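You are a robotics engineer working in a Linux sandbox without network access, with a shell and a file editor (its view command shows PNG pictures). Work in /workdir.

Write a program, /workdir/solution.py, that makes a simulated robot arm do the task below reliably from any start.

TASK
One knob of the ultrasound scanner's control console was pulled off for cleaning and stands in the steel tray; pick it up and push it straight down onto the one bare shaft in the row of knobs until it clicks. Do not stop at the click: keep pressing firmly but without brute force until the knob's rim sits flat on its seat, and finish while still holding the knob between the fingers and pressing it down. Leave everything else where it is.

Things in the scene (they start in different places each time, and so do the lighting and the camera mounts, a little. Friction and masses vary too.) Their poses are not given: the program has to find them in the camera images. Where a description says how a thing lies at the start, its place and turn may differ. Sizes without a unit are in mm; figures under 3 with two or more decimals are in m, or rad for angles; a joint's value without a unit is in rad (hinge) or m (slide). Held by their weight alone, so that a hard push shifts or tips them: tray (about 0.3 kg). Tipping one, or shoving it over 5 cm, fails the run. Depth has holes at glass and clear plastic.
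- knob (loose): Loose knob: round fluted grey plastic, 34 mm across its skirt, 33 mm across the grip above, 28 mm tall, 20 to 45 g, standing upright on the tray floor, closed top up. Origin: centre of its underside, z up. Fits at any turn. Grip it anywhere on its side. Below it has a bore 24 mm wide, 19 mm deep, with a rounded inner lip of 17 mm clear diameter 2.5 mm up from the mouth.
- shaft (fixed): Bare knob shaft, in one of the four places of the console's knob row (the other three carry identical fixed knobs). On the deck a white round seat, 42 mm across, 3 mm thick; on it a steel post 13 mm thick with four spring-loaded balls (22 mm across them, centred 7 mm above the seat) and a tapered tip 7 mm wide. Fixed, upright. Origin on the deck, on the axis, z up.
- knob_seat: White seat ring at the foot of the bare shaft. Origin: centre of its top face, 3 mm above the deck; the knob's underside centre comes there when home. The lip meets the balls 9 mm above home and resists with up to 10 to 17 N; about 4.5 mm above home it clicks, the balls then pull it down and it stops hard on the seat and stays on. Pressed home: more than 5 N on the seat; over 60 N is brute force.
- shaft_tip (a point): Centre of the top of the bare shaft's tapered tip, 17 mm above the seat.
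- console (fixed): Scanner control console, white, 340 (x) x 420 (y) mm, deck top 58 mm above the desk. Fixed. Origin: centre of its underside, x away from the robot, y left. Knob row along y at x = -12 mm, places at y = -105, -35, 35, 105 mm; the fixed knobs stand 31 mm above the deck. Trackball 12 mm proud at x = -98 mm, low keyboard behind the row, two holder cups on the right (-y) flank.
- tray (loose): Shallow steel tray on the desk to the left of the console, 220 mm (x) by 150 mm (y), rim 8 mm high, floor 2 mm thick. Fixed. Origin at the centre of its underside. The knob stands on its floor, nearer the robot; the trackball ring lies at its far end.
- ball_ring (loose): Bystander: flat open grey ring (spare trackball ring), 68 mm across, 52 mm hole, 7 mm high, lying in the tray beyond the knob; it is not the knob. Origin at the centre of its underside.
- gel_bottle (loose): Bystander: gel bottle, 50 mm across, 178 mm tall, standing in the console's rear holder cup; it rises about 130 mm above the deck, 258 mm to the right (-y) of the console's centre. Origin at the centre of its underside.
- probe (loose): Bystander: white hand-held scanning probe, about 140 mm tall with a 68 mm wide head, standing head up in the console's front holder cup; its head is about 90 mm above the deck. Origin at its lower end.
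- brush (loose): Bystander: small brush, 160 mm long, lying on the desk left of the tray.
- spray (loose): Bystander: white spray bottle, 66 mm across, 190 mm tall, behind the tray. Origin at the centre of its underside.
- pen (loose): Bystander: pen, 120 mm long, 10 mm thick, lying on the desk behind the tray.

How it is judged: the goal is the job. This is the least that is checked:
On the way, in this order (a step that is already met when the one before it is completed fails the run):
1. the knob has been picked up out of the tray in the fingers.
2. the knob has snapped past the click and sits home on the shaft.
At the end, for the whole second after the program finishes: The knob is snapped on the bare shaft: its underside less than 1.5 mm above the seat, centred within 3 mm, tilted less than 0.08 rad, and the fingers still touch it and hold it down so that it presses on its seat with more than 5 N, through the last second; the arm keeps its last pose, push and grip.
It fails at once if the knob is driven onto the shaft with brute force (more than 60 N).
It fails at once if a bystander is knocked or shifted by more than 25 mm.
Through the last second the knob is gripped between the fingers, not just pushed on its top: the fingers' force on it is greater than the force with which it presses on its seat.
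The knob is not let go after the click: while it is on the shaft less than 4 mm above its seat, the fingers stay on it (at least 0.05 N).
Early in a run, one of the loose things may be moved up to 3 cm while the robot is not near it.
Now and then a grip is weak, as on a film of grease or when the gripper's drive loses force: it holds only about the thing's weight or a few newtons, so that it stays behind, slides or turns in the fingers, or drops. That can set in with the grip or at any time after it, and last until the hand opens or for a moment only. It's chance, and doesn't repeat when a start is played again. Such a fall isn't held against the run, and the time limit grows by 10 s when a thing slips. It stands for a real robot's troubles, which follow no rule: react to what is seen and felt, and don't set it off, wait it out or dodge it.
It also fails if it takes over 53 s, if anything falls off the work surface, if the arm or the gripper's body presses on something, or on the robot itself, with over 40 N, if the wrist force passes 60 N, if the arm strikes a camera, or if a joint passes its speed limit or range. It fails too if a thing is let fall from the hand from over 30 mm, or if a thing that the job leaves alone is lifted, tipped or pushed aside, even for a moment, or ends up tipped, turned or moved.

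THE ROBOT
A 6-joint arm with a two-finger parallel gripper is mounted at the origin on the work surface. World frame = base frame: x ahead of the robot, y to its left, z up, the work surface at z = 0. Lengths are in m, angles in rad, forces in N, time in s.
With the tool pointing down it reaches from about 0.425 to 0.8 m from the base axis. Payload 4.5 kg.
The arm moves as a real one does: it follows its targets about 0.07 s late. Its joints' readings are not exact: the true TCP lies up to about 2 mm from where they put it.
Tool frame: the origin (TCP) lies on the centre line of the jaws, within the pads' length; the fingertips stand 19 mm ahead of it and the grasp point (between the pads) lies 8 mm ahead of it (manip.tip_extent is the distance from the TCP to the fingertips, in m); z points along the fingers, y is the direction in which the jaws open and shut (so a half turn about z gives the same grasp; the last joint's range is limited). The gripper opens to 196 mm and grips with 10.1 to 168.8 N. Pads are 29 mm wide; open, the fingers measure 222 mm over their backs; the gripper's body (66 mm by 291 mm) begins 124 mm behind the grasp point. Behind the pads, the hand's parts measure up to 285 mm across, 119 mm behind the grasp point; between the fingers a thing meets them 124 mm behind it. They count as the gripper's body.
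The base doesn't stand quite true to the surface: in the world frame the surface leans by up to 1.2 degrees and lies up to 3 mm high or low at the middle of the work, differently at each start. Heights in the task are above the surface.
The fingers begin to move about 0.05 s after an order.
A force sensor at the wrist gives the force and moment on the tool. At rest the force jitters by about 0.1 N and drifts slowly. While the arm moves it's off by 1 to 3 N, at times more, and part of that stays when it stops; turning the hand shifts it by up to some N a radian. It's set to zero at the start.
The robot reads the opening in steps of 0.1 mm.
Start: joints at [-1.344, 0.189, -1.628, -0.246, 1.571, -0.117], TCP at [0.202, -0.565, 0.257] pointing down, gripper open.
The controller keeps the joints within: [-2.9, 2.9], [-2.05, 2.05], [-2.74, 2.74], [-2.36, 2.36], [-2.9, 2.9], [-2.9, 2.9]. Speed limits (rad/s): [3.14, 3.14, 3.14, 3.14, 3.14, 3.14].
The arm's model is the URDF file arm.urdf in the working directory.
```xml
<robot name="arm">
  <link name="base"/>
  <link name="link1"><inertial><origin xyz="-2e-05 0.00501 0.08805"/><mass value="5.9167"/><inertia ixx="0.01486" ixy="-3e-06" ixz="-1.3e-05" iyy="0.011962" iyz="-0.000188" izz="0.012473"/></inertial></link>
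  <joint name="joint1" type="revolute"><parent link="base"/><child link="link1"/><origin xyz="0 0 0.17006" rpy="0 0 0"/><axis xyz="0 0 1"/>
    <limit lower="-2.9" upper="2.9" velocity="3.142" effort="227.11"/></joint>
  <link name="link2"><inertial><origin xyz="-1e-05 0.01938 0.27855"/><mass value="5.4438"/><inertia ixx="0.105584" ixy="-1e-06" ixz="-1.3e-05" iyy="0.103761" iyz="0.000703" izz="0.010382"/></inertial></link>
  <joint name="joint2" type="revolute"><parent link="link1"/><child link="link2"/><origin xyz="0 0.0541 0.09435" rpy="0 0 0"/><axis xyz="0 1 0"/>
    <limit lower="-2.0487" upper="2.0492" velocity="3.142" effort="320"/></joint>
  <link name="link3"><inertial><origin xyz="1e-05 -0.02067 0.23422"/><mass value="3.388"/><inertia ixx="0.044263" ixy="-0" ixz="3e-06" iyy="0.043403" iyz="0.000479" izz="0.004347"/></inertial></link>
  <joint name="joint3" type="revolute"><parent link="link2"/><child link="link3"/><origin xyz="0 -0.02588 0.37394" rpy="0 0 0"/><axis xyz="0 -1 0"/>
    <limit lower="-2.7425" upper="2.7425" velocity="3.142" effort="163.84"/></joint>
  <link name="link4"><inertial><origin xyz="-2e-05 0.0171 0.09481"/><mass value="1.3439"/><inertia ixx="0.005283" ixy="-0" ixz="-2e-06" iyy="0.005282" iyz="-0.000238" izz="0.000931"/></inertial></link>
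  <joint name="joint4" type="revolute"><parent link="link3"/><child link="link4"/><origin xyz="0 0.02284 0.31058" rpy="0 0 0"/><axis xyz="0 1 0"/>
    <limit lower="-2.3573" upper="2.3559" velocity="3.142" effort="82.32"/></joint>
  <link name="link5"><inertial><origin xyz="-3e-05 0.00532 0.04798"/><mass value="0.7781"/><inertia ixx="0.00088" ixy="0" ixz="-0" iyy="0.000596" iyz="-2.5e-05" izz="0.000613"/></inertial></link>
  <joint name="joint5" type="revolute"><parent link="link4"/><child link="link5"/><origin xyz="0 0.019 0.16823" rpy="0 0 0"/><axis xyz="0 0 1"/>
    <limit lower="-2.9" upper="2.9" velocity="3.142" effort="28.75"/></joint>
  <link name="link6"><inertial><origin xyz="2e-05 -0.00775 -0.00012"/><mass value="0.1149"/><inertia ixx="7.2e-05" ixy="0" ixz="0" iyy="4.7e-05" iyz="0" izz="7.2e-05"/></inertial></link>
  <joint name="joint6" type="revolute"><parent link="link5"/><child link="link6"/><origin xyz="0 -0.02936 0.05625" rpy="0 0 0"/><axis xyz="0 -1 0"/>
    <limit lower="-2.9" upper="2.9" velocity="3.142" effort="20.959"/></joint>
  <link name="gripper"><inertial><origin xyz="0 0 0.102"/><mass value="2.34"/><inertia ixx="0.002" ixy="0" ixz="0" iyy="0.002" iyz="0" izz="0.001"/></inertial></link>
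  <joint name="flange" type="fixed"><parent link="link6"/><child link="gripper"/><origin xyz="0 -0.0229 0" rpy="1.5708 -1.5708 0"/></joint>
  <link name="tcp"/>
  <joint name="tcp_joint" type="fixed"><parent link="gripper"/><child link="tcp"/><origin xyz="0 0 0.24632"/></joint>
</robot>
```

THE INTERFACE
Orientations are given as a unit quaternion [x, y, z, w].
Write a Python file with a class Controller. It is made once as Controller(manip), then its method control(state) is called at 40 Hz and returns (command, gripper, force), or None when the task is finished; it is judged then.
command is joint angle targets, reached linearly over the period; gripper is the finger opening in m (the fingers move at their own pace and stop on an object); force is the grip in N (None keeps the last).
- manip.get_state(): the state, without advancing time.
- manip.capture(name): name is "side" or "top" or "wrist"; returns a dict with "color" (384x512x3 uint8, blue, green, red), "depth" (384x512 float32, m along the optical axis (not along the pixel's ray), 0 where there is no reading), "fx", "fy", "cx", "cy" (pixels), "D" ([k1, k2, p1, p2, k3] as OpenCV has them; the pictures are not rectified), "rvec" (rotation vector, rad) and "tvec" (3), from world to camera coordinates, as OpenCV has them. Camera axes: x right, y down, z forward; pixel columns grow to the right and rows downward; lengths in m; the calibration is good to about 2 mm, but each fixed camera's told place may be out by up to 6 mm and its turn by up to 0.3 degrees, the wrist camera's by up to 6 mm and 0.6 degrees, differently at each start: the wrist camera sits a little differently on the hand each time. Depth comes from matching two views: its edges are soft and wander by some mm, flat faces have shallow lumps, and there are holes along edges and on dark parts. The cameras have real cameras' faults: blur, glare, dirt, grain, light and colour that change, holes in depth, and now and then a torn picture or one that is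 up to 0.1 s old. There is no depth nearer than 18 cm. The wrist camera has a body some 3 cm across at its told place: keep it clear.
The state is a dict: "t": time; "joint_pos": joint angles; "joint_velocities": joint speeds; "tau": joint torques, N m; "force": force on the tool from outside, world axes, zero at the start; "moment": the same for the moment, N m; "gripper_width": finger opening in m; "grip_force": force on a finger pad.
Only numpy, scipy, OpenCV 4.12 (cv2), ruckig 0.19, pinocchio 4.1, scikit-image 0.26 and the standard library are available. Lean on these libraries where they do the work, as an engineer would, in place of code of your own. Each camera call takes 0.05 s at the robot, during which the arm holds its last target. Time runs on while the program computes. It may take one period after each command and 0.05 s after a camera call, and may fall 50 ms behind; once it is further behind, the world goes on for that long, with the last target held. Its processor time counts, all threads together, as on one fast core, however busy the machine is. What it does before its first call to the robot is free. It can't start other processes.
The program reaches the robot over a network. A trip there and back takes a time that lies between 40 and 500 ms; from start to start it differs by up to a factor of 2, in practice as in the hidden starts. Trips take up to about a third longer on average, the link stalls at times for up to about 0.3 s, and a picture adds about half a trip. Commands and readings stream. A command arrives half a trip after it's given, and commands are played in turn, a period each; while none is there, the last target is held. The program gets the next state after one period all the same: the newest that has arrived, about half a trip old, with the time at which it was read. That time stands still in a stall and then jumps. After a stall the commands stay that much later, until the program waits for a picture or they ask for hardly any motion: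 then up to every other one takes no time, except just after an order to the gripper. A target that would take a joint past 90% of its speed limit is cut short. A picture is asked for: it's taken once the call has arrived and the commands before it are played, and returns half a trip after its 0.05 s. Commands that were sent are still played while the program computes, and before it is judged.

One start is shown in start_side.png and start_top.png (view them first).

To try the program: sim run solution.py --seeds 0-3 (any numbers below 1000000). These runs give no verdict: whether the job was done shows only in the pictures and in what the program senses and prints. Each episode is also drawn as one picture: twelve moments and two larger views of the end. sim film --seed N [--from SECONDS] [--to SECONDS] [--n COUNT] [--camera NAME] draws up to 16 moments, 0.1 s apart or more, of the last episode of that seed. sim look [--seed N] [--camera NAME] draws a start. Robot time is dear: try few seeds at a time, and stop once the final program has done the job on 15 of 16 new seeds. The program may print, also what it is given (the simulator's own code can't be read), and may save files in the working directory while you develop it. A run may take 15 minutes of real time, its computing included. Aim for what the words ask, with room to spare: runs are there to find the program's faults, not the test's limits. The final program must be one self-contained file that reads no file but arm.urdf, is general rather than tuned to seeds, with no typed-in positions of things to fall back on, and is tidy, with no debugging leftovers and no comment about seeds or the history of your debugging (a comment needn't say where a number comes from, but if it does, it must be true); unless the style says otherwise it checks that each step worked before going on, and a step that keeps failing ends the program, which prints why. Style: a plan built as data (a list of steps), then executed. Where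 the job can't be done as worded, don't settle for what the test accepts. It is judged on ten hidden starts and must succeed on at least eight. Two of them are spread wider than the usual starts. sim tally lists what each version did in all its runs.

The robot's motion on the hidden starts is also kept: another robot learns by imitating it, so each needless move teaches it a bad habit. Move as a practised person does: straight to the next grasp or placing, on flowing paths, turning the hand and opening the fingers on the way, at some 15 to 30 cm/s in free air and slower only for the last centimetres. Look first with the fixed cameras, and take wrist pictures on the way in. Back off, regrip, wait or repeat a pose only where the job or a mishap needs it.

View /workdir/start_side.png

View /workdir/start_top.png

```bash
cd /workdir; ls -la; sim --help; sim run --help; sim look --help; sim film --help; nproc; python3 -c "import matplotlib"
```

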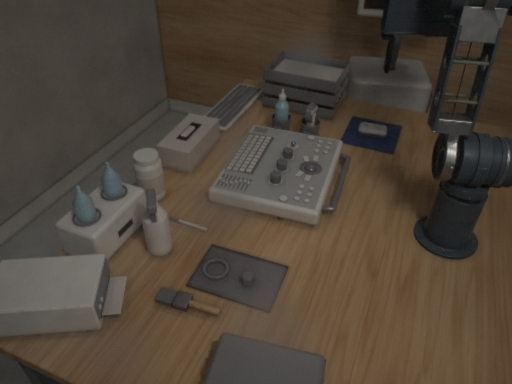

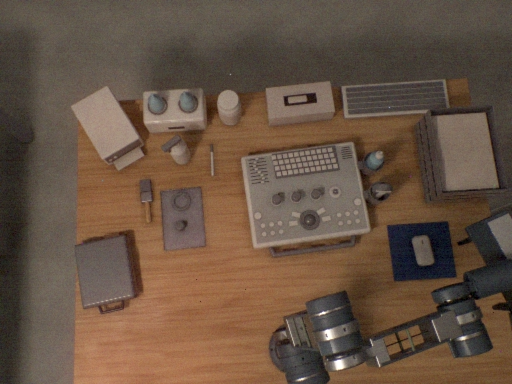

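```text
total 540
drwxr-xr-x  3 agent agent   4096 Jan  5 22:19 .
drwxr-xr-x 23 root  root    4096 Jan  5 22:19 ..
-rw-r--r--  1 agent agent   3059 Jan  1  1970 arm.urdf
drwxr-xr-x  2 agent agent   4096 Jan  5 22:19 pics
-rw-r--r--  1 agent agent 209067 Jan  1  1970 start_side.png
-rw-r--r--  1 agent agent 323510 Jan  1  1970 start_top.png
usage: sim [-h] {run,look,film,tally} ...

positional arguments:
  {run,look,film,tally}

options:
  -h, --help            show this help message and exit
usage: sim run [-h] [--seeds SEEDS] [--film] program

positional arguments:
  program

options:
  -h, --help     show this help message and exit
  --seeds SEEDS
  --film
usage: sim look [-h] [--seed SEED] [--camera CAMERA]

options:
  -h, --help       show this help message and exit
  --seed SEED
  --camera CAMERA
usage: sim film [-h] [--seed SEED] [--from START] [--to STOP] [--n N]
                [--camera CAMERA]

options:
  -h, --help       show this help message and exit
  --seed SEED
  --from START
  --to STOP
  --n N
  --camera CAMERA
4
Traceback (most recent call last):
  File "<string>", line 1, in <module>
    import matplotlib
ModuleNotFoundError: No module named 'matplotlib'
```

```bash
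cd /workdir; mkdir -p d; cat > probe.py <<'E'
import numpy as np, pickle, time, os
class Controller:
    def __init__(s, m):
        s.m=m
    def control(s, st):
        m=s.m
        print([a for a in dir(m) if not a.startswith('_')], m.tip_extent)
        print(st)
        d={'st':st}
        for n in ['top','side','wrist']:
            d[n]=m.capture(n); print(n, m.get_state()['t'])
        d['top2']=m.capture('top')
        i=0
        while os.path.exists(f'd/p{i}.pkl'): i+=1
        pickle.dump(d,open(f'd/p{i}.pkl','wb'))
        return None
E
sim run probe.py --seeds 0-5; ls d pics
```

```text
seed 0: ran (2.64 s)
  peaks (forces smoothed over 0.04 s; joint_speed as a share of its limit): {'wrist_N': 0.06, 'joint_speed': 0.0}
  printed:
    ['PlanningError', 'capture', 'get_state', 'tip_extent'] 0.019
    {'t': 0.0, 'joint_pos': array([-1.34400022,  0.18888609, -1.62802167, -0.24561537,  1.57080378,
           -0.11700436]), 'joint_velocities': array([ 2.35943590e-04, -1.03066833e-03,  2.64546323e-04, -2.34247014e-04,
           -8.04446239e-04,  9.78353581e-05]), 'tau': array([-1.43400888e-01, -4.24875873e+01,  3.14349830e+01, -8.24743767e+00,
           -2.92046086e-02,  2.84956829e-03]), 'force': array([0., 0., 0.]), 'moment': array([-4.26964389e-05, -6.00752536e-04,  3.63401457e-04]), 'grip_force': 0.0, 'gripper_width': 0.19653099999999998}
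    top 0.2333
    side 0.5583
    wrist 0.9083
seed 1: ran (2.18 s)
  peaks (forces smoothed over 0.04 s; joint_speed as a share of its limit): {'wrist_N': 0.04, 'joint_speed': 0.0}
  printed:
    ['PlanningError', 'capture', 'get_state', 'tip_extent'] 0.019
    {'t': 0.0, 'joint_pos': array([-1.34400639,  0.18928326, -1.62877107, -0.24562323,  1.57079603,
           -0.11699861]), 'joint_velocities': array([-0.00023018,  0.00019375, -0.0006042 , -0.00044296,  0.00068516,
            0.00067553]), 'tau': array([ 6.19921371e-01, -3.72730058e+01,  2.92413941e+01, -8.20882573e+00,
            4.10133301e-02,  6.76567618e-03]), 'force': array([0., 0., 0.]), 'moment': array([0.00696306, 0.00464177, 0.00262376]), 'grip_force': 0.0, 'gripper_width': 0.19653099999999998}
    top 0.1583
    side 0.3583
    wrist 0.6
seed 2: ran (2.6 s)
  peaks (forces smoothed over 0.04 s; joint_speed as a share of its limit): {'wrist_N': 0.04, 'joint_speed': 0.0}
  printed:
    ['PlanningError', 'capture', 'get_state', 'tip_extent'] 0.019
    {'t': 0.0, 'joint_pos': array([-1.34399338,  0.18927871, -1.62802519, -0.24561677,  1.57080402,
           -0.11699713]), 'joint_velocities': array([-0.0002026 , -0.00034066,  0.00054814,  0.00013207,  0.00041157,
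           -0.00040413]), 'tau': array([-3.22794424e-01, -3.69417561e+01,  3.14851779e+01, -8.25160964e+00,
           -4.33683393e-02, -5.42721628e-03]), 'force': array([0., 0., 0.]), 'moment': array([-0.00010689,  0.00101158,  0.00076283]), 'grip_force': 0.0, 'gripper_width': 0.19653099999999998}
    top 0.2667
    side 0.575
    wrist 0.8917
seed 3: ran (2.43 s)
  peaks (forces smoothed over 0.04 s; joint_speed as a share of its limit): {'wrist_N': 0.03, 'joint_speed': 0.0}
  printed:
    ['PlanningError', 'capture', 'get_state', 'tip_extent'] 0.019
    {'t': 0.0, 'joint_pos': array([-1.34399031,  0.18928245, -1.62877129, -0.24562086,  1.57081548,
           -0.11700005]), 'joint_velocities': array([-3.23720552e-04,  4.46094976e-04,  6.36943371e-05,  6.09147912e-04,
           -2.08611014e-04, -4.33139550e-04]), 'tau': array([-7.71357943e-01, -3.73382326e+01,  2.92200913e+01, -8.19755096e+00,
           -8.69422180e-02, -1.17888442e-03]), 'force': array([0., 0., 0.]), 'moment': array([-0.00548163,  0.00085857,  0.00417879]), 'grip_force': 0.0, 'gripper_width': 0.19653099999999998}
    top 0.2083
    side 0.4917
    wrist 0.7667
seed 4: ran (2.55 s)
  peaks (forces smoothed over 0.04 s; joint_speed as a share of its limit): {'wrist_N': 0.03, 'joint_speed': 0.0}
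  printed:
    ['PlanningError', 'capture', 'get_state', 'tip_extent'] 0.019
    {'t': 0.0, 'joint_pos': array([-1.34400476,  0.18928535, -1.62802576, -0.24561549,  1.57079838,
           -0.11700002]), 'joint_velocities': array([-1.79624950e-04,  2.72938763e-04,  2.34538522e-05, -1.87402668e-05,
           -3.36576652e-04,  4.23811054e-05]), 'tau': array([ 4.87230896e-01, -3.74146452e+01,  3.13648814e+01, -8.20426711e+00,
            1.31953993e-02, -4.07994068e-03]), 'force': array([0., 0., 0.]), 'moment': array([ 0.0009724 , -0.00181871,  0.00851067]), 'grip_force': 0.0, 'gripper_width': 0.19653099999999998}
    top 0.2333
    side 0.5333
    wrist 0.8167
seed 5: ran (2.78 s)
  peaks (forces smoothed over 0.04 s; joint_speed as a share of its limit): {'wrist_N': 0.04, 'joint_speed': 0.0}
  printed:
    ['PlanningError', 'capture', 'get_state', 'tip_extent'] 0.019
    {'t': 0.0, 'joint_pos': array([-1.34399604,  0.1892744 , -1.62802634, -0.24561831,  1.57080606,
           -0.11700256]), 'joint_velocities': array([ 4.69609113e-04,  9.68776719e-04, -1.14146398e-05, -1.21602785e-03,
            3.08767983e-04,  5.68295542e-05]), 'tau': array([-2.40015653e-01, -3.68169403e+01,  3.15113466e+01, -8.25808926e+00,
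           -4.16337930e-02,  3.35504289e-03]), 'force': array([0., 0., 0.]), 'moment': array([-0.00819059, -0.00288072, -0.00069877]), 'grip_force': 0.0, 'gripper_width': 0.19653099999999998}
    top 0.4417
    side 0.7417
    wrist 1.0583
6 run
d:
p0.pkl
p1.pkl
p2.pkl
p3.pkl
p4.pkl
p5.pkl

pics:
```

```bash
cd /workdir; cat > a1.py <<'E'
import numpy as np,pickle,cv2,pinocchio as pin
np.set_printoptions(precision=4,suppress=True)
M=pin.buildModelFromUrdf('arm.urdf');D=M.createData();F=M.getFrameId('tcp')
def fk(q):
    pin.framesForwardKinematics(M,D,np.array(q));return D.oMf[F].homogeneous.copy()
def cloud(c):
    K=np.array([[c['fx'],0,c['cx']],[0,c['fy'],c['cy']],[0,0,1]])
    u,v=np.meshgrid(np.arange(512.),np.arange(384.))
    r=cv2.undistortPoints(np.dstack([u,v]).reshape(-1,1,2),K,np.array(c['D'])).reshape(384,512,2)
    P=np.dstack([r,np.ones((384,512))])*c['depth'][...,None]
    R=cv2.Rodrigues(np.array(c['rvec']))[0]
    return (P-np.array(c['tvec']))@R
def pose(c):
    R=cv2.Rodrigues(np.array(c['rvec']))[0];T=np.eye(4);T[:3,:3]=R.T;T[:3,3]=-R.T@np.array(c['tvec']);return T
if __name__=='__main__':
  rows=[]
  for i in range(6):
    d=pickle.load(open(f'd/p{i}.pkl','rb'))
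    for n in ['top','side','wrist']:
        c=d[n];print(n,[round(c[k],1) for k in('fx','fy','cx','cy')],np.array(c['D']),pose(c)[:3,3],pose(c)[:3,2])
    T=fk(d['st']['joint_pos'])
    if i<2:print(T)
    print(np.linalg.inv(T)@pose(d['wrist']))
    P=cloud(d['top']);h=cv2.applyColorMap(np.clip((P[...,2]+.01)/.11*255,0,255).astype(np.uint8),cv2.COLORMAP_TURBO);h[d['top']['depth']==0]=0
    rows.append(np.hstack([d['top']['color'],h,d['wrist']['color']]))
  cv2.imwrite('d/a.png',np.vstack(rows[:3]));cv2.imwrite('d/b.png',np.vstack(rows[3:]))
E
python3 a1.py
```

View /workdir/d/a.png

View /workdir/d/b.png

```text
top [489.9, 489.9, 255.5, 189.5] [0.0297 0.     0.     0.     0.    ] [0.1336 0.0951 1.7865] [ 0.229  -0.0027 -0.9734]
side [428.4, 428.4, 255.5, 191.5] [0. 0. 0. 0. 0.] [0.1506 0.9984 0.8561] [ 0.313  -0.7203 -0.6191]
wrist [346.4, 346.0, 253.7, 192.3] [-0.0522  0.0589  0.0002  0.0008 -0.0194] [ 0.2398 -0.6257  0.4834] [-0.0665  0.1861 -0.9803]
[[ 0.3371 -0.9415 -0.0002  0.2022]
 [-0.9415 -0.3371  0.0009 -0.5648]
 [-0.0009 -0.0001 -1.      0.2571]
 [ 0.      0.      0.      1.    ]]
[[-0.0011 -0.9805 -0.1968  0.0698]
 [ 1.     -0.0011  0.     -0.0149]
 [-0.0002 -0.1968  0.9805 -0.2263]
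 [ 0.      0.      0.      1.    ]]
top [489.9, 489.9, 255.5, 189.5] [0.0297 0.     0.     0.     0.    ] [0.158  0.1049 1.7892] [ 0.2109  0.0011 -0.9775]
side [428.4, 428.4, 255.5, 191.5] [0. 0. 0. 0. 0.] [0.171  1.0072 0.8286] [ 0.2909 -0.7343 -0.6133]
wrist [346.4, 346.0, 253.7, 192.3] [-0.0522  0.0589  0.0002  0.0008 -0.0194] [ 0.2398 -0.6255  0.4829] [-0.0667  0.1868 -0.9801]
[[ 0.3371 -0.9415 -0.0004  0.2022]
 [-0.9415 -0.3371  0.0016 -0.5645]
 [-0.0016 -0.0002 -1.      0.2567]
 [ 0.      0.      0.      1.    ]]
[[-0.0011 -0.9804 -0.1968  0.0698]
 [ 1.     -0.0011  0.     -0.0149]
 [-0.0002 -0.1968  0.9804 -0.2263]
 [ 0.      0.      0.      1.    ]]
top [489.9, 489.9, 255.5, 189.5] [0.0297 0.     0.     0.     0.    ] [0.1465 0.0728 1.7646] [ 0.222   0.0089 -0.975 ]
side [428.4, 428.4, 255.5, 191.5] [0. 0. 0. 0. 0.] [0.158  0.9828 0.822 ] [ 0.3054 -0.7296 -0.6119]
wrist [346.4, 346.0, 253.7, 192.3] [-0.0522  0.0589  0.0002  0.0008 -0.0194] [ 0.2398 -0.6256  0.4837] [-0.0664  0.1856 -0.9804]
[[-0.0011 -0.9805 -0.1967  0.0698]
 [ 1.     -0.0011  0.     -0.0149]
 [-0.0002 -0.1967  0.9805 -0.2264]
 [ 0.      0.      0.      1.    ]]
top [489.9, 489.9, 255.5, 189.5] [0.0297 0.     0.     0.     0.    ] [0.1175 0.0928 1.7792] [ 0.2242  0.0112 -0.9745]
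side [428.4, 428.4, 255.5, 191.5] [0. 0. 0. 0. 0.] [0.1212 1.0111 0.8051] [ 0.3192 -0.7502 -0.5791]
wrist [346.4, 346.0, 253.7, 192.3] [-0.0522  0.0589  0.0002  0.0008 -0.0194] [ 0.2398 -0.6255  0.4829] [-0.0667  0.1868 -0.9801]
[[-0.0011 -0.9804 -0.1968  0.0698]
 [ 1.     -0.0011  0.     -0.0149]
 [-0.0002 -0.1968  0.9804 -0.2263]
 [ 0.      0.      0.      1.    ]]
top [489.9, 489.9, 255.5, 189.5] [0.0297 0.     0.     0.     0.    ] [0.1505 0.0962 1.7939] [ 0.2158  0.0062 -0.9764]
side [428.4, 428.4, 255.5, 191.5] [0. 0. 0. 0. 0.] [0.1828 0.9821 0.8422] [ 0.2681 -0.7358 -0.6219]
wrist [346.4, 346.0, 253.7, 192.3] [-0.0522  0.0589  0.0002  0.0008 -0.0194] [ 0.2398 -0.6257  0.4833] [-0.0665  0.1861 -0.9803]
[[-0.0011 -0.9805 -0.1968  0.0698]
 [ 1.     -0.0011  0.     -0.0149]
 [-0.0002 -0.1968  0.9805 -0.2263]
 [ 0.      0.      0.      1.    ]]
top [489.9, 489.9, 255.5, 189.5] [0.0297 0.     0.     0.     0.    ] [0.139  0.0843 1.7734] [ 0.2197  0.0039 -0.9756]
side [428.4, 428.4, 255.5, 191.5] [0. 0. 0. 0. 0.] [0.1406 0.9886 0.8438] [ 0.3119 -0.729  -0.6093]
wrist [346.4, 346.0, 253.7, 192.3] [-0.0522  0.0589  0.0002  0.0008 -0.0194] [ 0.2398 -0.6257  0.4834] [-0.0665  0.1861 -0.9803]
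[[-0.0011 -0.9805 -0.1968  0.0698]
 [ 1.     -0.0011  0.     -0.0149]
 [-0.0002 -0.1968  0.9805 -0.2263]
 [ 0.      0.      0.      1.    ]]
```

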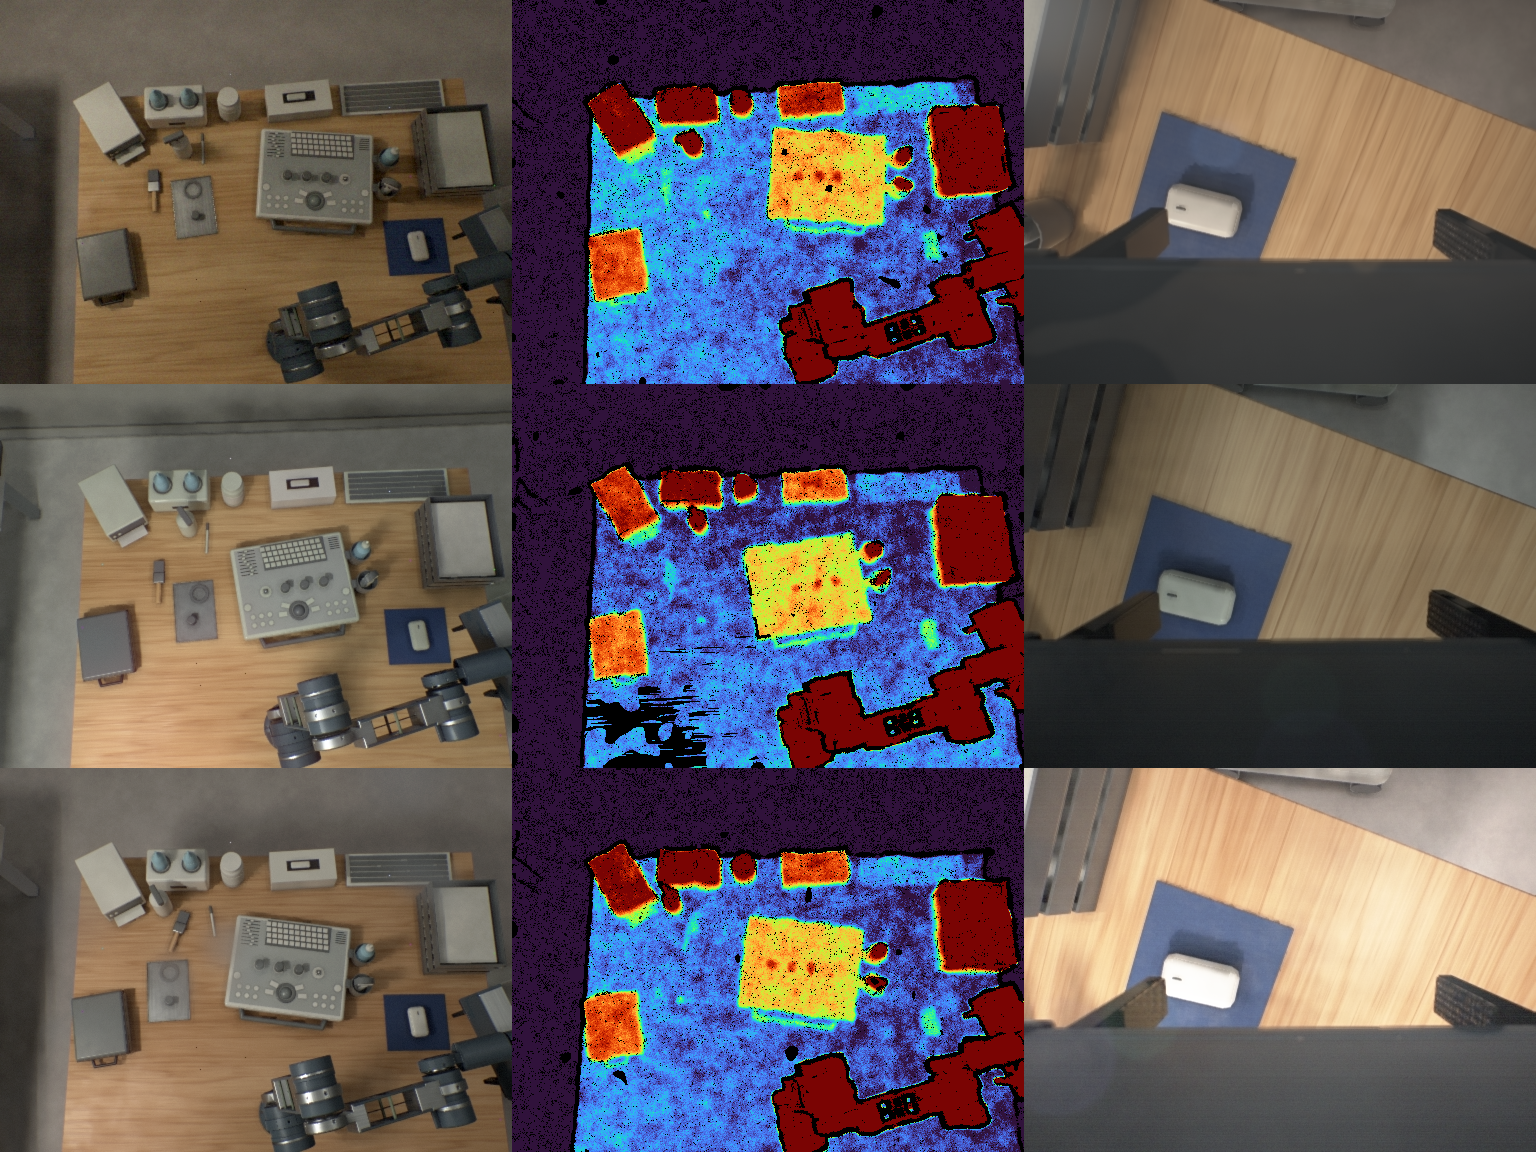

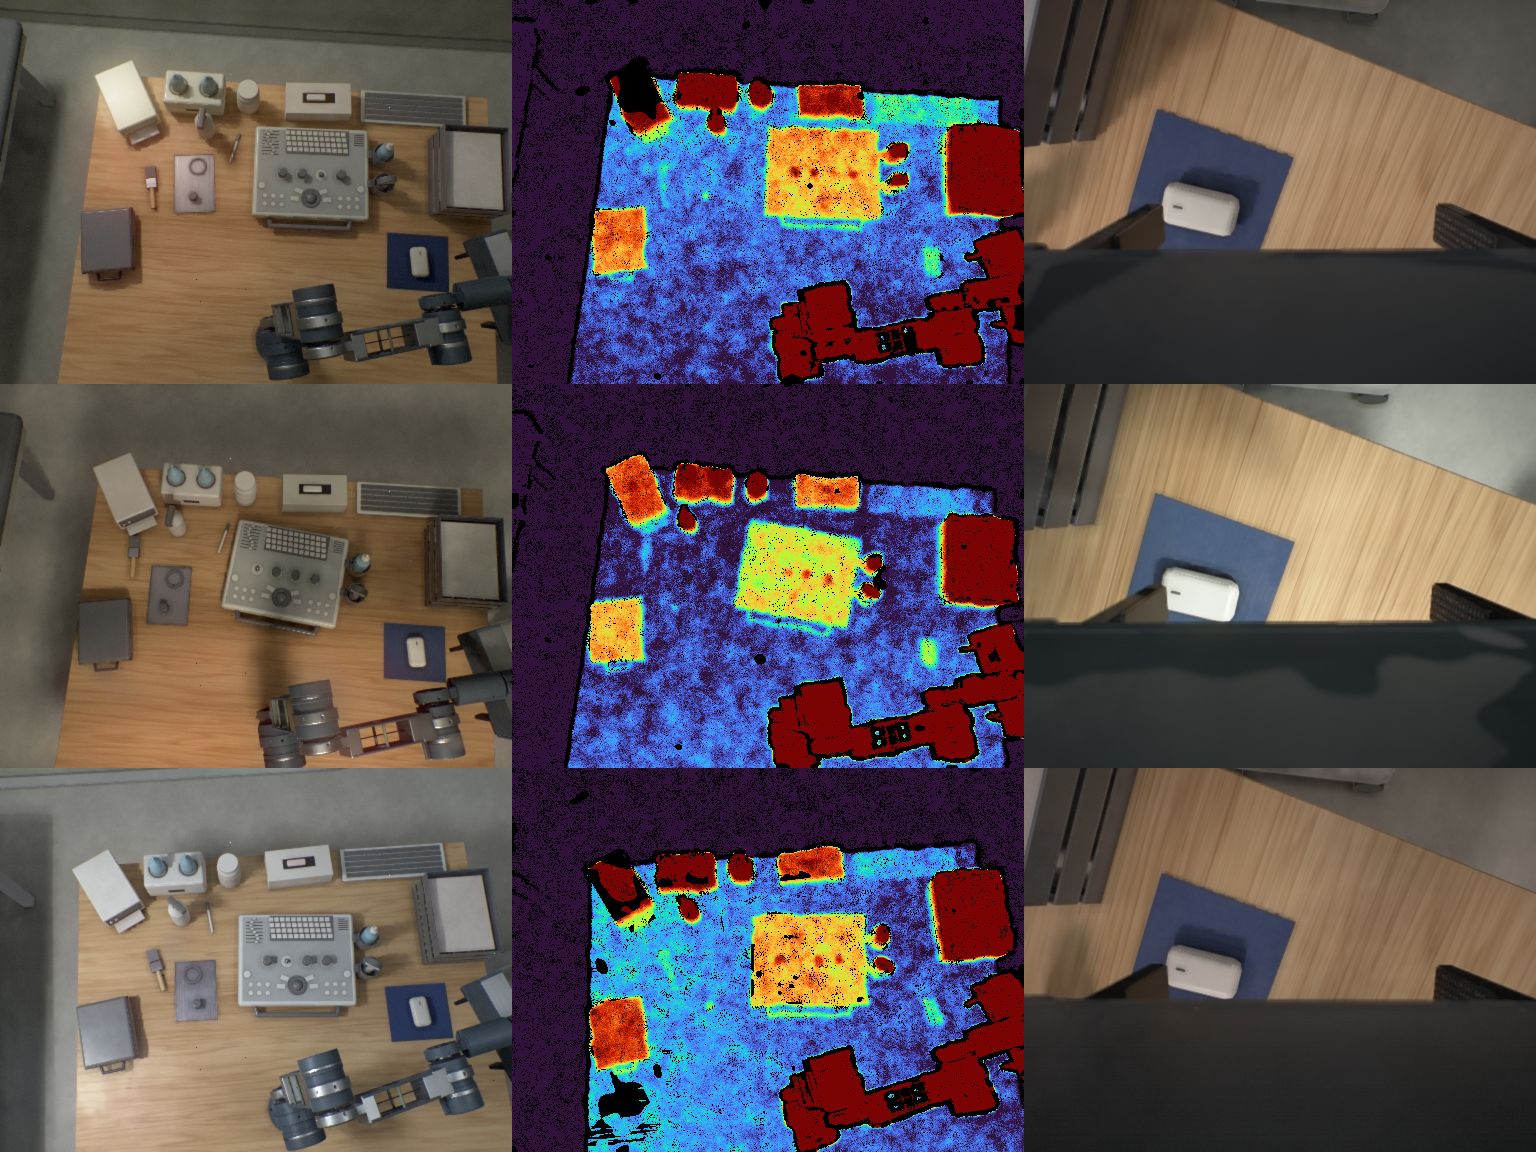

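```bash
cd /workdir; cat > a2.py <<'E'
from a1 import *
rows=[]
for i in range(6):
    d=pickle.load(open(f'd/p{i}.pkl','rb'))
    r=[]
    c=d['side'];P=cloud(c)
    h=cv2.applyColorMap(np.clip((P[...,2]+.01)/.11*255,0,255).astype(np.uint8),cv2.COLORMAP_TURBO);h[c['depth']==0]=0
    r=[cv2.resize(x[90:340,110:400],None,fx=1.6,fy=1.6) for x in (c['color'],h)]
    for n in ['side','top']:
        P=cloud(d[n])[d[n]['depth']>0];H=np.full((100,160),-1.)
        a=((0.85-P[:,0])/.005).astype(int);b=((0.5-P[:,1])/.005).astype(int);k=(a>=0)&(a<100)&(b>=0)&(b<160)
        np.maximum.at(H,(a[k],b[k]),P[k,2])
        h=cv2.applyColorMap(np.clip((H+.01)/.11*255,0,255).astype(np.uint8),cv2.COLORMAP_TURBO);h[H==-1]=0
        r.append(cv2.resize(h,(520,400),interpolation=0))
    rows.append(np.hstack(r))
cv2.imwrite('d/a.png',np.vstack(rows[:3]));cv2.imwrite('d/b.png',np.vstack(rows[3:]))
E
python3 a2.py
```

View /workdir/d/a.png

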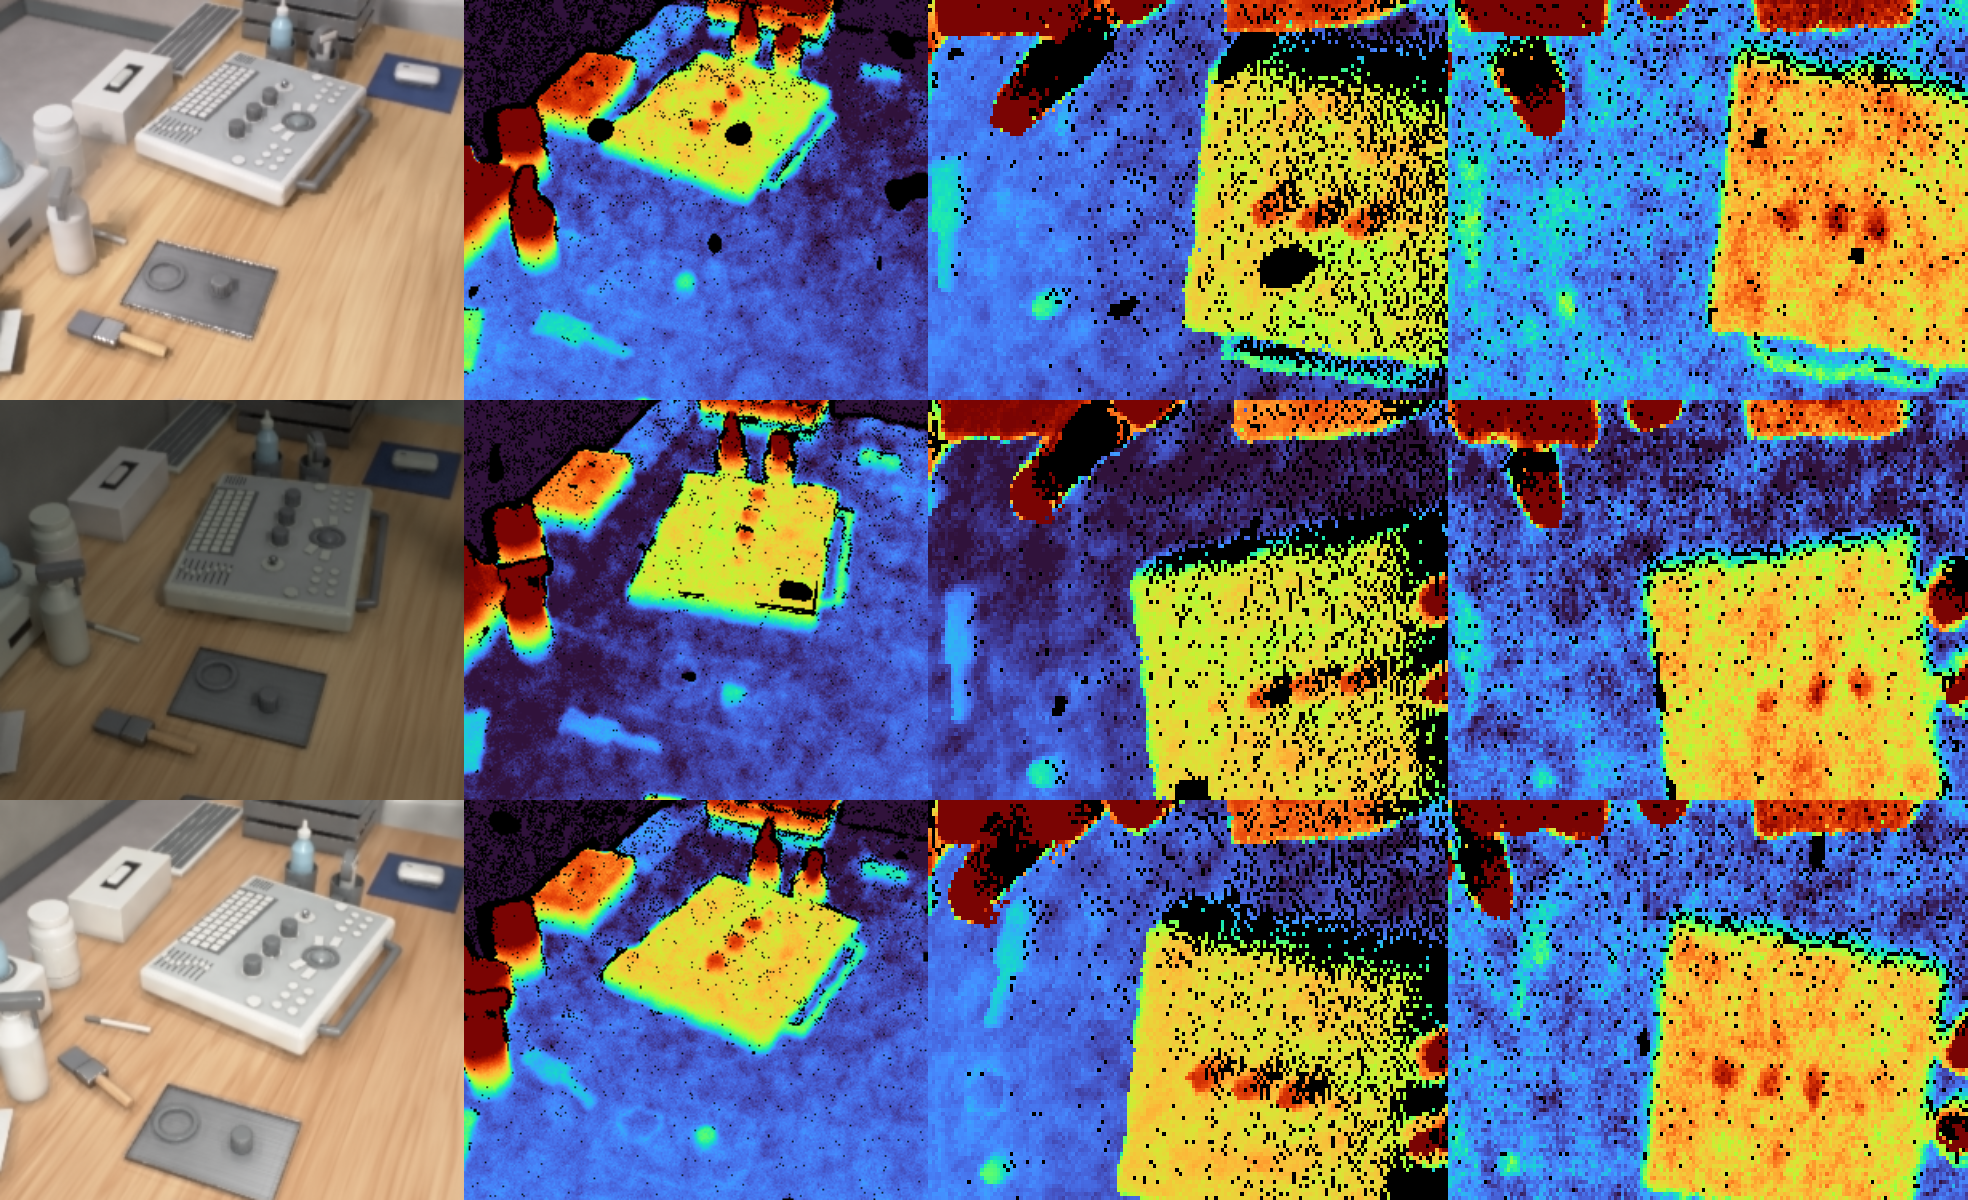

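```bash
cd /workdir; cat > base.py <<'E'
from collections import deque, namedtuple

import cv2
import numpy as np
import pinocchio as pin
from ruckig import InputParameter, Ruckig, Trajectory
from scipy import ndimage
from scipy.interpolate import BSpline
from scipy.optimize import least_squares
from scipy.spatial.transform import Rotation

cv2.setNumThreads(1)
DT = 0.025
DECK_H = 0.058
CONSOLE_SIZE = (0.340, 0.420)
ROW = np.array([[-0.012, y] for y in (-0.105, -0.035, 0.035, 0.105)])

class StepFailed(Exception):
    pass

def rot2(a):
    return np.array([[np.cos(a), -np.sin(a)], [np.sin(a), np.cos(a)]])

class View:
    _rays = {}
    def __init__(self, shot):
        self.color, self.depth = shot["color"], shot["depth"]
        self.K = np.array([[shot["fx"], 0, shot["cx"]], [0, shot["fy"], shot["cy"]], [0, 0, 1.0]])
        self.D, self.rvec, self.tvec = (np.array(shot[k], float).ravel() for k in ("D", "rvec", "tvec"))
        self.R = cv2.Rodrigues(self.rvec)[0]
        self.eye = -self.R.T @ self.tvec
        key = self.K.tobytes()
        if key not in self._rays:
            v, u = np.indices(self.depth.shape, dtype=np.float32)
            flat = cv2.undistortPoints(np.dstack([u, v]).reshape(-1, 1, 2), self.K, self.D)
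            self._rays[key] = np.dstack([flat.reshape(*u.shape, 2), np.ones_like(u)])
        self.rays = self._rays[key] @ self.R.astype(np.float32)
        self.xyz = self.eye + self.rays * self.depth[..., None]
        self.valid = self.depth > 0
        self.points = self.xyz[self.valid]
    def pixels(self, p):
        p = np.asarray(p, float)
        return cv2.projectPoints(p.reshape(-1, 3), self.rvec, self.tvec, self.K, self.D)[0].reshape(*p.shape[:-1], 2)

def fit_plane(p, z0, bands):
    plane = np.array([0, 0, z0])
    A = np.c_[p[:, :2], np.ones(len(p))]
    for band in bands:
        near = np.abs(p[:, 2] - A @ plane) < band
        plane = np.linalg.lstsq(A[near], p[near, 2], rcond=None)[0]
    return plane

def level(plane, xy):
    return np.asarray(xy)[..., :2] @ plane[:2] + plane[2]

CELL = 0.004
ORIGIN = np.array([0.1, -0.6])
SHAPE = (200, 325)
def to_cell(xy): return (np.asarray(xy) - ORIGIN) / CELL
def to_world(ij): return np.asarray(ij) * CELL + ORIGIN

class HeightMap:
    def __init__(self, views):
        total, weight = np.zeros(SHAPE, np.float32), np.zeros(SHAPE, np.float32)
        self.tall=[]
        for view in views:
            p = view.points
            ij = np.rint(to_cell(p[:, :2])).astype(int)
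            keep = ((ij >= 0) & (ij < SHAPE)).all(1) & (p[:, 2] > -0.04) & (p[:, 2] < 0.25)
            p, ij = p[keep], ij[keep]
            h = p[:, 2] - level(fit_plane(p[::10], 0, (0.03, 0.015, 0.008, 0.008)), p)
            w = view.depth[view.valid][keep] ** -2.0
            index = np.ravel_multi_index(ij.T, SHAPE)
            total += np.bincount(index, w * h, total.size).reshape(SHAPE)
            weight += np.bincount(index, w, total.size).reshape(SHAPE)
        blur = lambda a: cv2.GaussianBlur(a, (0, 0), 1.5) + 1e-3 * cv2.GaussianBlur(a, (0, 0), 6)
        self.h = blur(total) / (blur(weight) + 1e-9)
        ring = [np.roll(self.h, np.rint(rot2(a)[:, 0] * 0.036 / CELL).astype(int), (0, 1)) for a in np.arange(12) * np.pi / 6]
        ring = np.sort(ring, 0)
        self.around = ring[6]
        self.bump = self.h - ring[-2]
    def at(self, a, xy):
        return ndimage.map_coordinates(a, np.moveaxis(to_cell(xy), -1, 0), order=1)

def find_console(hm):
    mask = ((hm.h > 0.036) & (hm.h < 0.1)).astype(np.uint8)
    mask = cv2.morphologyEx(ndimage.binary_fill_holes(mask).astype(np.uint8), cv2.MORPH_OPEN, cv2.getStructuringElement(cv2.MORPH_ELLIPSE, (31, 31)))
    outline = max(cv2.findContours(mask, cv2.RETR_EXTERNAL, cv2.CHAIN_APPROX_NONE)[0], key=cv2.contourArea)
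    centre, size, angle = cv2.minAreaRect(outline[:, 0, ::-1].copy())
    yaw = (np.radians(angle) + (np.pi/2 if size[0] > size[1] else 0) + np.pi / 2) % np.pi - np.pi / 2
    centre = to_world(centre)
    g = np.arange(-0.02, 0.021, 0.002)
    centres = centre + np.stack(np.meshgrid(g, g), -1).reshape(-1, 1, 1, 2)
    yaws = yaw + np.linspace(-0.05, 0.05, 5)
    rows = (centres + np.array([ROW @ rot2(a).T for a in yaws])).reshape(-1, 4, 2)
    rise = hm.at(hm.h - hm.around, rows)
    best = np.argmax(rise.sum(1) - rise.min(1))
    print(centre, np.array(size) * CELL, yaw, rise[best], rows[best].mean(0)-centre)
    return centre, yaw, rows[best], int(np.argmin(rise[best]))

def find_knob_rough(hm, centre, yaw):
    xy = to_world(np.moveaxis(np.indices(SHAPE), 0, -1))
    local = (xy - centre) @ rot2(yaw)
    score = np.where((local[..., 1] > 0.23) & (hm.h < 0.04) & (hm.around < 0.012), hm.bump, 0)
    ij = np.unravel_index(np.argmax(score), SHAPE)
    s2 = np.where(np.linalg.norm(xy - xy[ij], axis=-1) > .03, score, 0)
    print('knob', xy[ij], score[ij], hm.h[ij], 'second', s2.max(), xy[np.unravel_index(np.argmax(s2), SHAPE)])
    return xy[ij]

class Arm:
    def __init__(self):
        self.model = pin.buildModelFromUrdf("arm.urdf")
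        self.data = self.model.createData()
        self.tcp = self.model.getFrameId("tcp")
    def fk(self, q):
        pin.framesForwardKinematics(self.model, self.data, np.asarray(q, float))
        return self.data.oMf[self.tcp].copy()
    def ik(self, goal, q):
        for _ in range(20):
            error = pin.log6(self.fk(q).actInv(goal)).vector
            if np.linalg.norm(error) < 1e-6:
                return q
            J = pin.computeFrameJacobian(self.model, self.data, q, self.tcp)
            q = q + np.linalg.solve(J.T @ J + 1e-8 * np.eye(6), J.T @ error)
        raise StepFailed("ik")

def se3(p):
    return pin.SE3(Rotation.from_euler('z', p[3]).as_matrix() @ np.diag([1., -1, -1]), np.array(p[:3]))
E
cat > a3.py <<'E'
from base import *
import pickle,time
np.set_printoptions(precision=4,suppress=True)
o=[]
for i in range(6):
    d=pickle.load(open(f'd/p{i}.pkl','rb'));t=time.process_time()
    hm=HeightMap([View(d['top']),View(d['side'])]);c=find_console(hm);find_knob_rough(hm,*c[:2]);print(time.process_time()-t)
    o.append(cv2.resize(cv2.applyColorMap(np.clip((hm.h[::-1,::-1]+.01)/.2*255,0,255).astype(np.uint8),cv2.COLORMAP_TURBO),None,fx=2,fy=2))
cv2.imwrite('d/a.png',np.vstack([np.hstack(o[k:k+2]) for k in (0,2,4)]))
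A=Arm()
for r in (.34,.36,.38,.4,.425,.5,.7):
  for z in (.025,.1,.15,.25):
    try: print(r,z,A.ik(se3([r,0,z,0]),np.array([0,.189,-1.628,-.246,1.571,0])))
    except Exception as e: print(r,z,e)
E
python3 a3.py
```

View /workdir/d/a.png

```text
[ 0.5864 -0.1382] [0.4307 0.35  ] -0.13381092844519493 [0.0037 0.024  0.0226 0.0202] [-0.0139  0.0093]
knob [0.468 0.32 ] 0.024021808 0.026163917 second 0.0061040493 [0.576 0.468]
0.10843886800000013
[ 0.4953 -0.0462] [0.3446 0.4082] 0.11379200478771812 [0.0181 0.0169 0.0146 0.0045] [-0.0139  0.0063]
knob [0.384 0.324] 0.014725676 0.02227993 second 0.00785975 [0.472 0.452]
0.051470879999999886
[ 0.5026 -0.0399] [0.4307 0.3487] -0.11379207968912386 [0.006  0.0224 0.021  0.0235] [-0.0139  0.0117]
knob [0.388 0.396] 0.020615643 0.023759287 second 0.006811941 [0.656 0.376]
0.04462136299999986
[ 0.599  -0.0906] [0.3428 0.4173] 0.01960533057899827 [0.0198 0.0096 0.0218 0.0257] [-0.016   0.0038]
knob [0.484 0.344] 0.022078393 0.024901541 second 0.008493531 [0.52  0.508]
0.03572866600000002
[ 0.557  -0.0114] [0.4237 0.3458] -0.11942892645238512 [0.022  0.0241 0.0199 0.0051] [-0.0139  0.0091]
knob [0.404 0.432] 0.024551705 0.027451107 second 0.009910459 [0.54  0.568]
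0.035562885999999905
[ 0.5196 -0.0647] [0.4207 0.3456] -0.06241877015511399 [0.0235 0.0236 0.0057 0.0233] [-0.016   0.0067]
knob [0.38  0.316] 0.02144093 0.02434145 second 0.008098727 [0.528 0.452]
0.037213764999999954
0.34 0.025 [-0.2075 -4.3301 -3.4534  2.4475  1.5708 -0.2075]
0.34 0.1 [-0.2075 -0.2893 -2.6667 -0.8067  1.5708 -0.2075]
0.34 0.15 [-0.2075 -0.4486 -2.5337 -0.5142  1.5708 -0.2075]
0.34 0.25 [-0.2075 -0.5668 -2.2385 -0.1009  1.5708 -0.2075]
0.36 0.025 [-0.1959  0.211  -2.7679 -1.4081  1.5708 -0.1959]
0.36 0.1 [-0.1959 -0.2114 -2.6231 -0.8408  1.5708 -0.1959]
0.36 0.15 [-0.1959 -0.3685 -2.4981 -0.5588  1.5708 -0.1959]
0.36 0.25 [-0.1959 -0.4985 -2.2123 -0.143   1.5708 -0.1959]
0.38 0.025 [-0.1854  0.2359 -2.706  -1.3711  1.5708 -0.1854]
0.38 0.1 [-0.1854 -0.1419 -2.5759 -0.8632  1.5708 -0.1854]
0.38 0.15 [-0.1854 -0.2943 -2.4586 -0.5935  1.5708 -0.1854]
0.38 0.25 [-0.1854 -0.4321 -2.1822 -0.1793  1.5708 -0.1854]
0.4 0.025 [-0.1761  0.262  -2.6441 -1.3353  1.5708 -0.1761]
0.4 0.1 [-0.1761 -0.0789 -2.5258 -0.8761  1.5708 -0.1761]
0.4 0.15 [-0.1761 -0.2253 -2.4155 -0.6195  1.5708 -0.1761]
0.4 0.25 [-0.1761 -0.3677 -2.1486 -0.2101  1.5708 -0.1761]
0.425 0.025 [-0.1656  0.2958 -2.5662 -1.2913  1.5708 -0.1656]
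0.425 0.1 [-0.1656 -0.0073 -2.46   -0.8819  1.5708 -0.1656]
0.425 0.15 [-0.1656 -0.1453 -2.3575 -0.6414  1.5708 -0.1656]
0.425 0.25 [-0.1656 -0.2899 -2.1018 -0.2411  1.5708 -0.1656]
0.5 0.025 [-0.1406  0.4031 -2.3281 -1.1605  1.5708 -0.1406]
0.5 0.1 [-0.1406  0.178  -2.2454 -0.8526  1.5708 -0.1406]
0.5 0.15 [-0.1406  0.0646 -2.1604 -0.6542  1.5708 -0.1406]
0.5 0.25 [-0.1406 -0.0723 -1.9331 -0.2899  1.5708 -0.1406]
0.7 0.025 [-0.1003  0.7355 -1.6139 -0.7786  1.5708 -0.1003]
0.7 0.1 [-0.1003  0.6087 -1.5514 -0.5893  1.5708 -0.1003]
0.7 0.15 [-0.1003  0.5419 -1.4828 -0.4539  1.5708 -0.1003]
0.7 0.25 [-0.1003  0.4589 -1.2771 -0.1652  1.5708 -0.1003]
```

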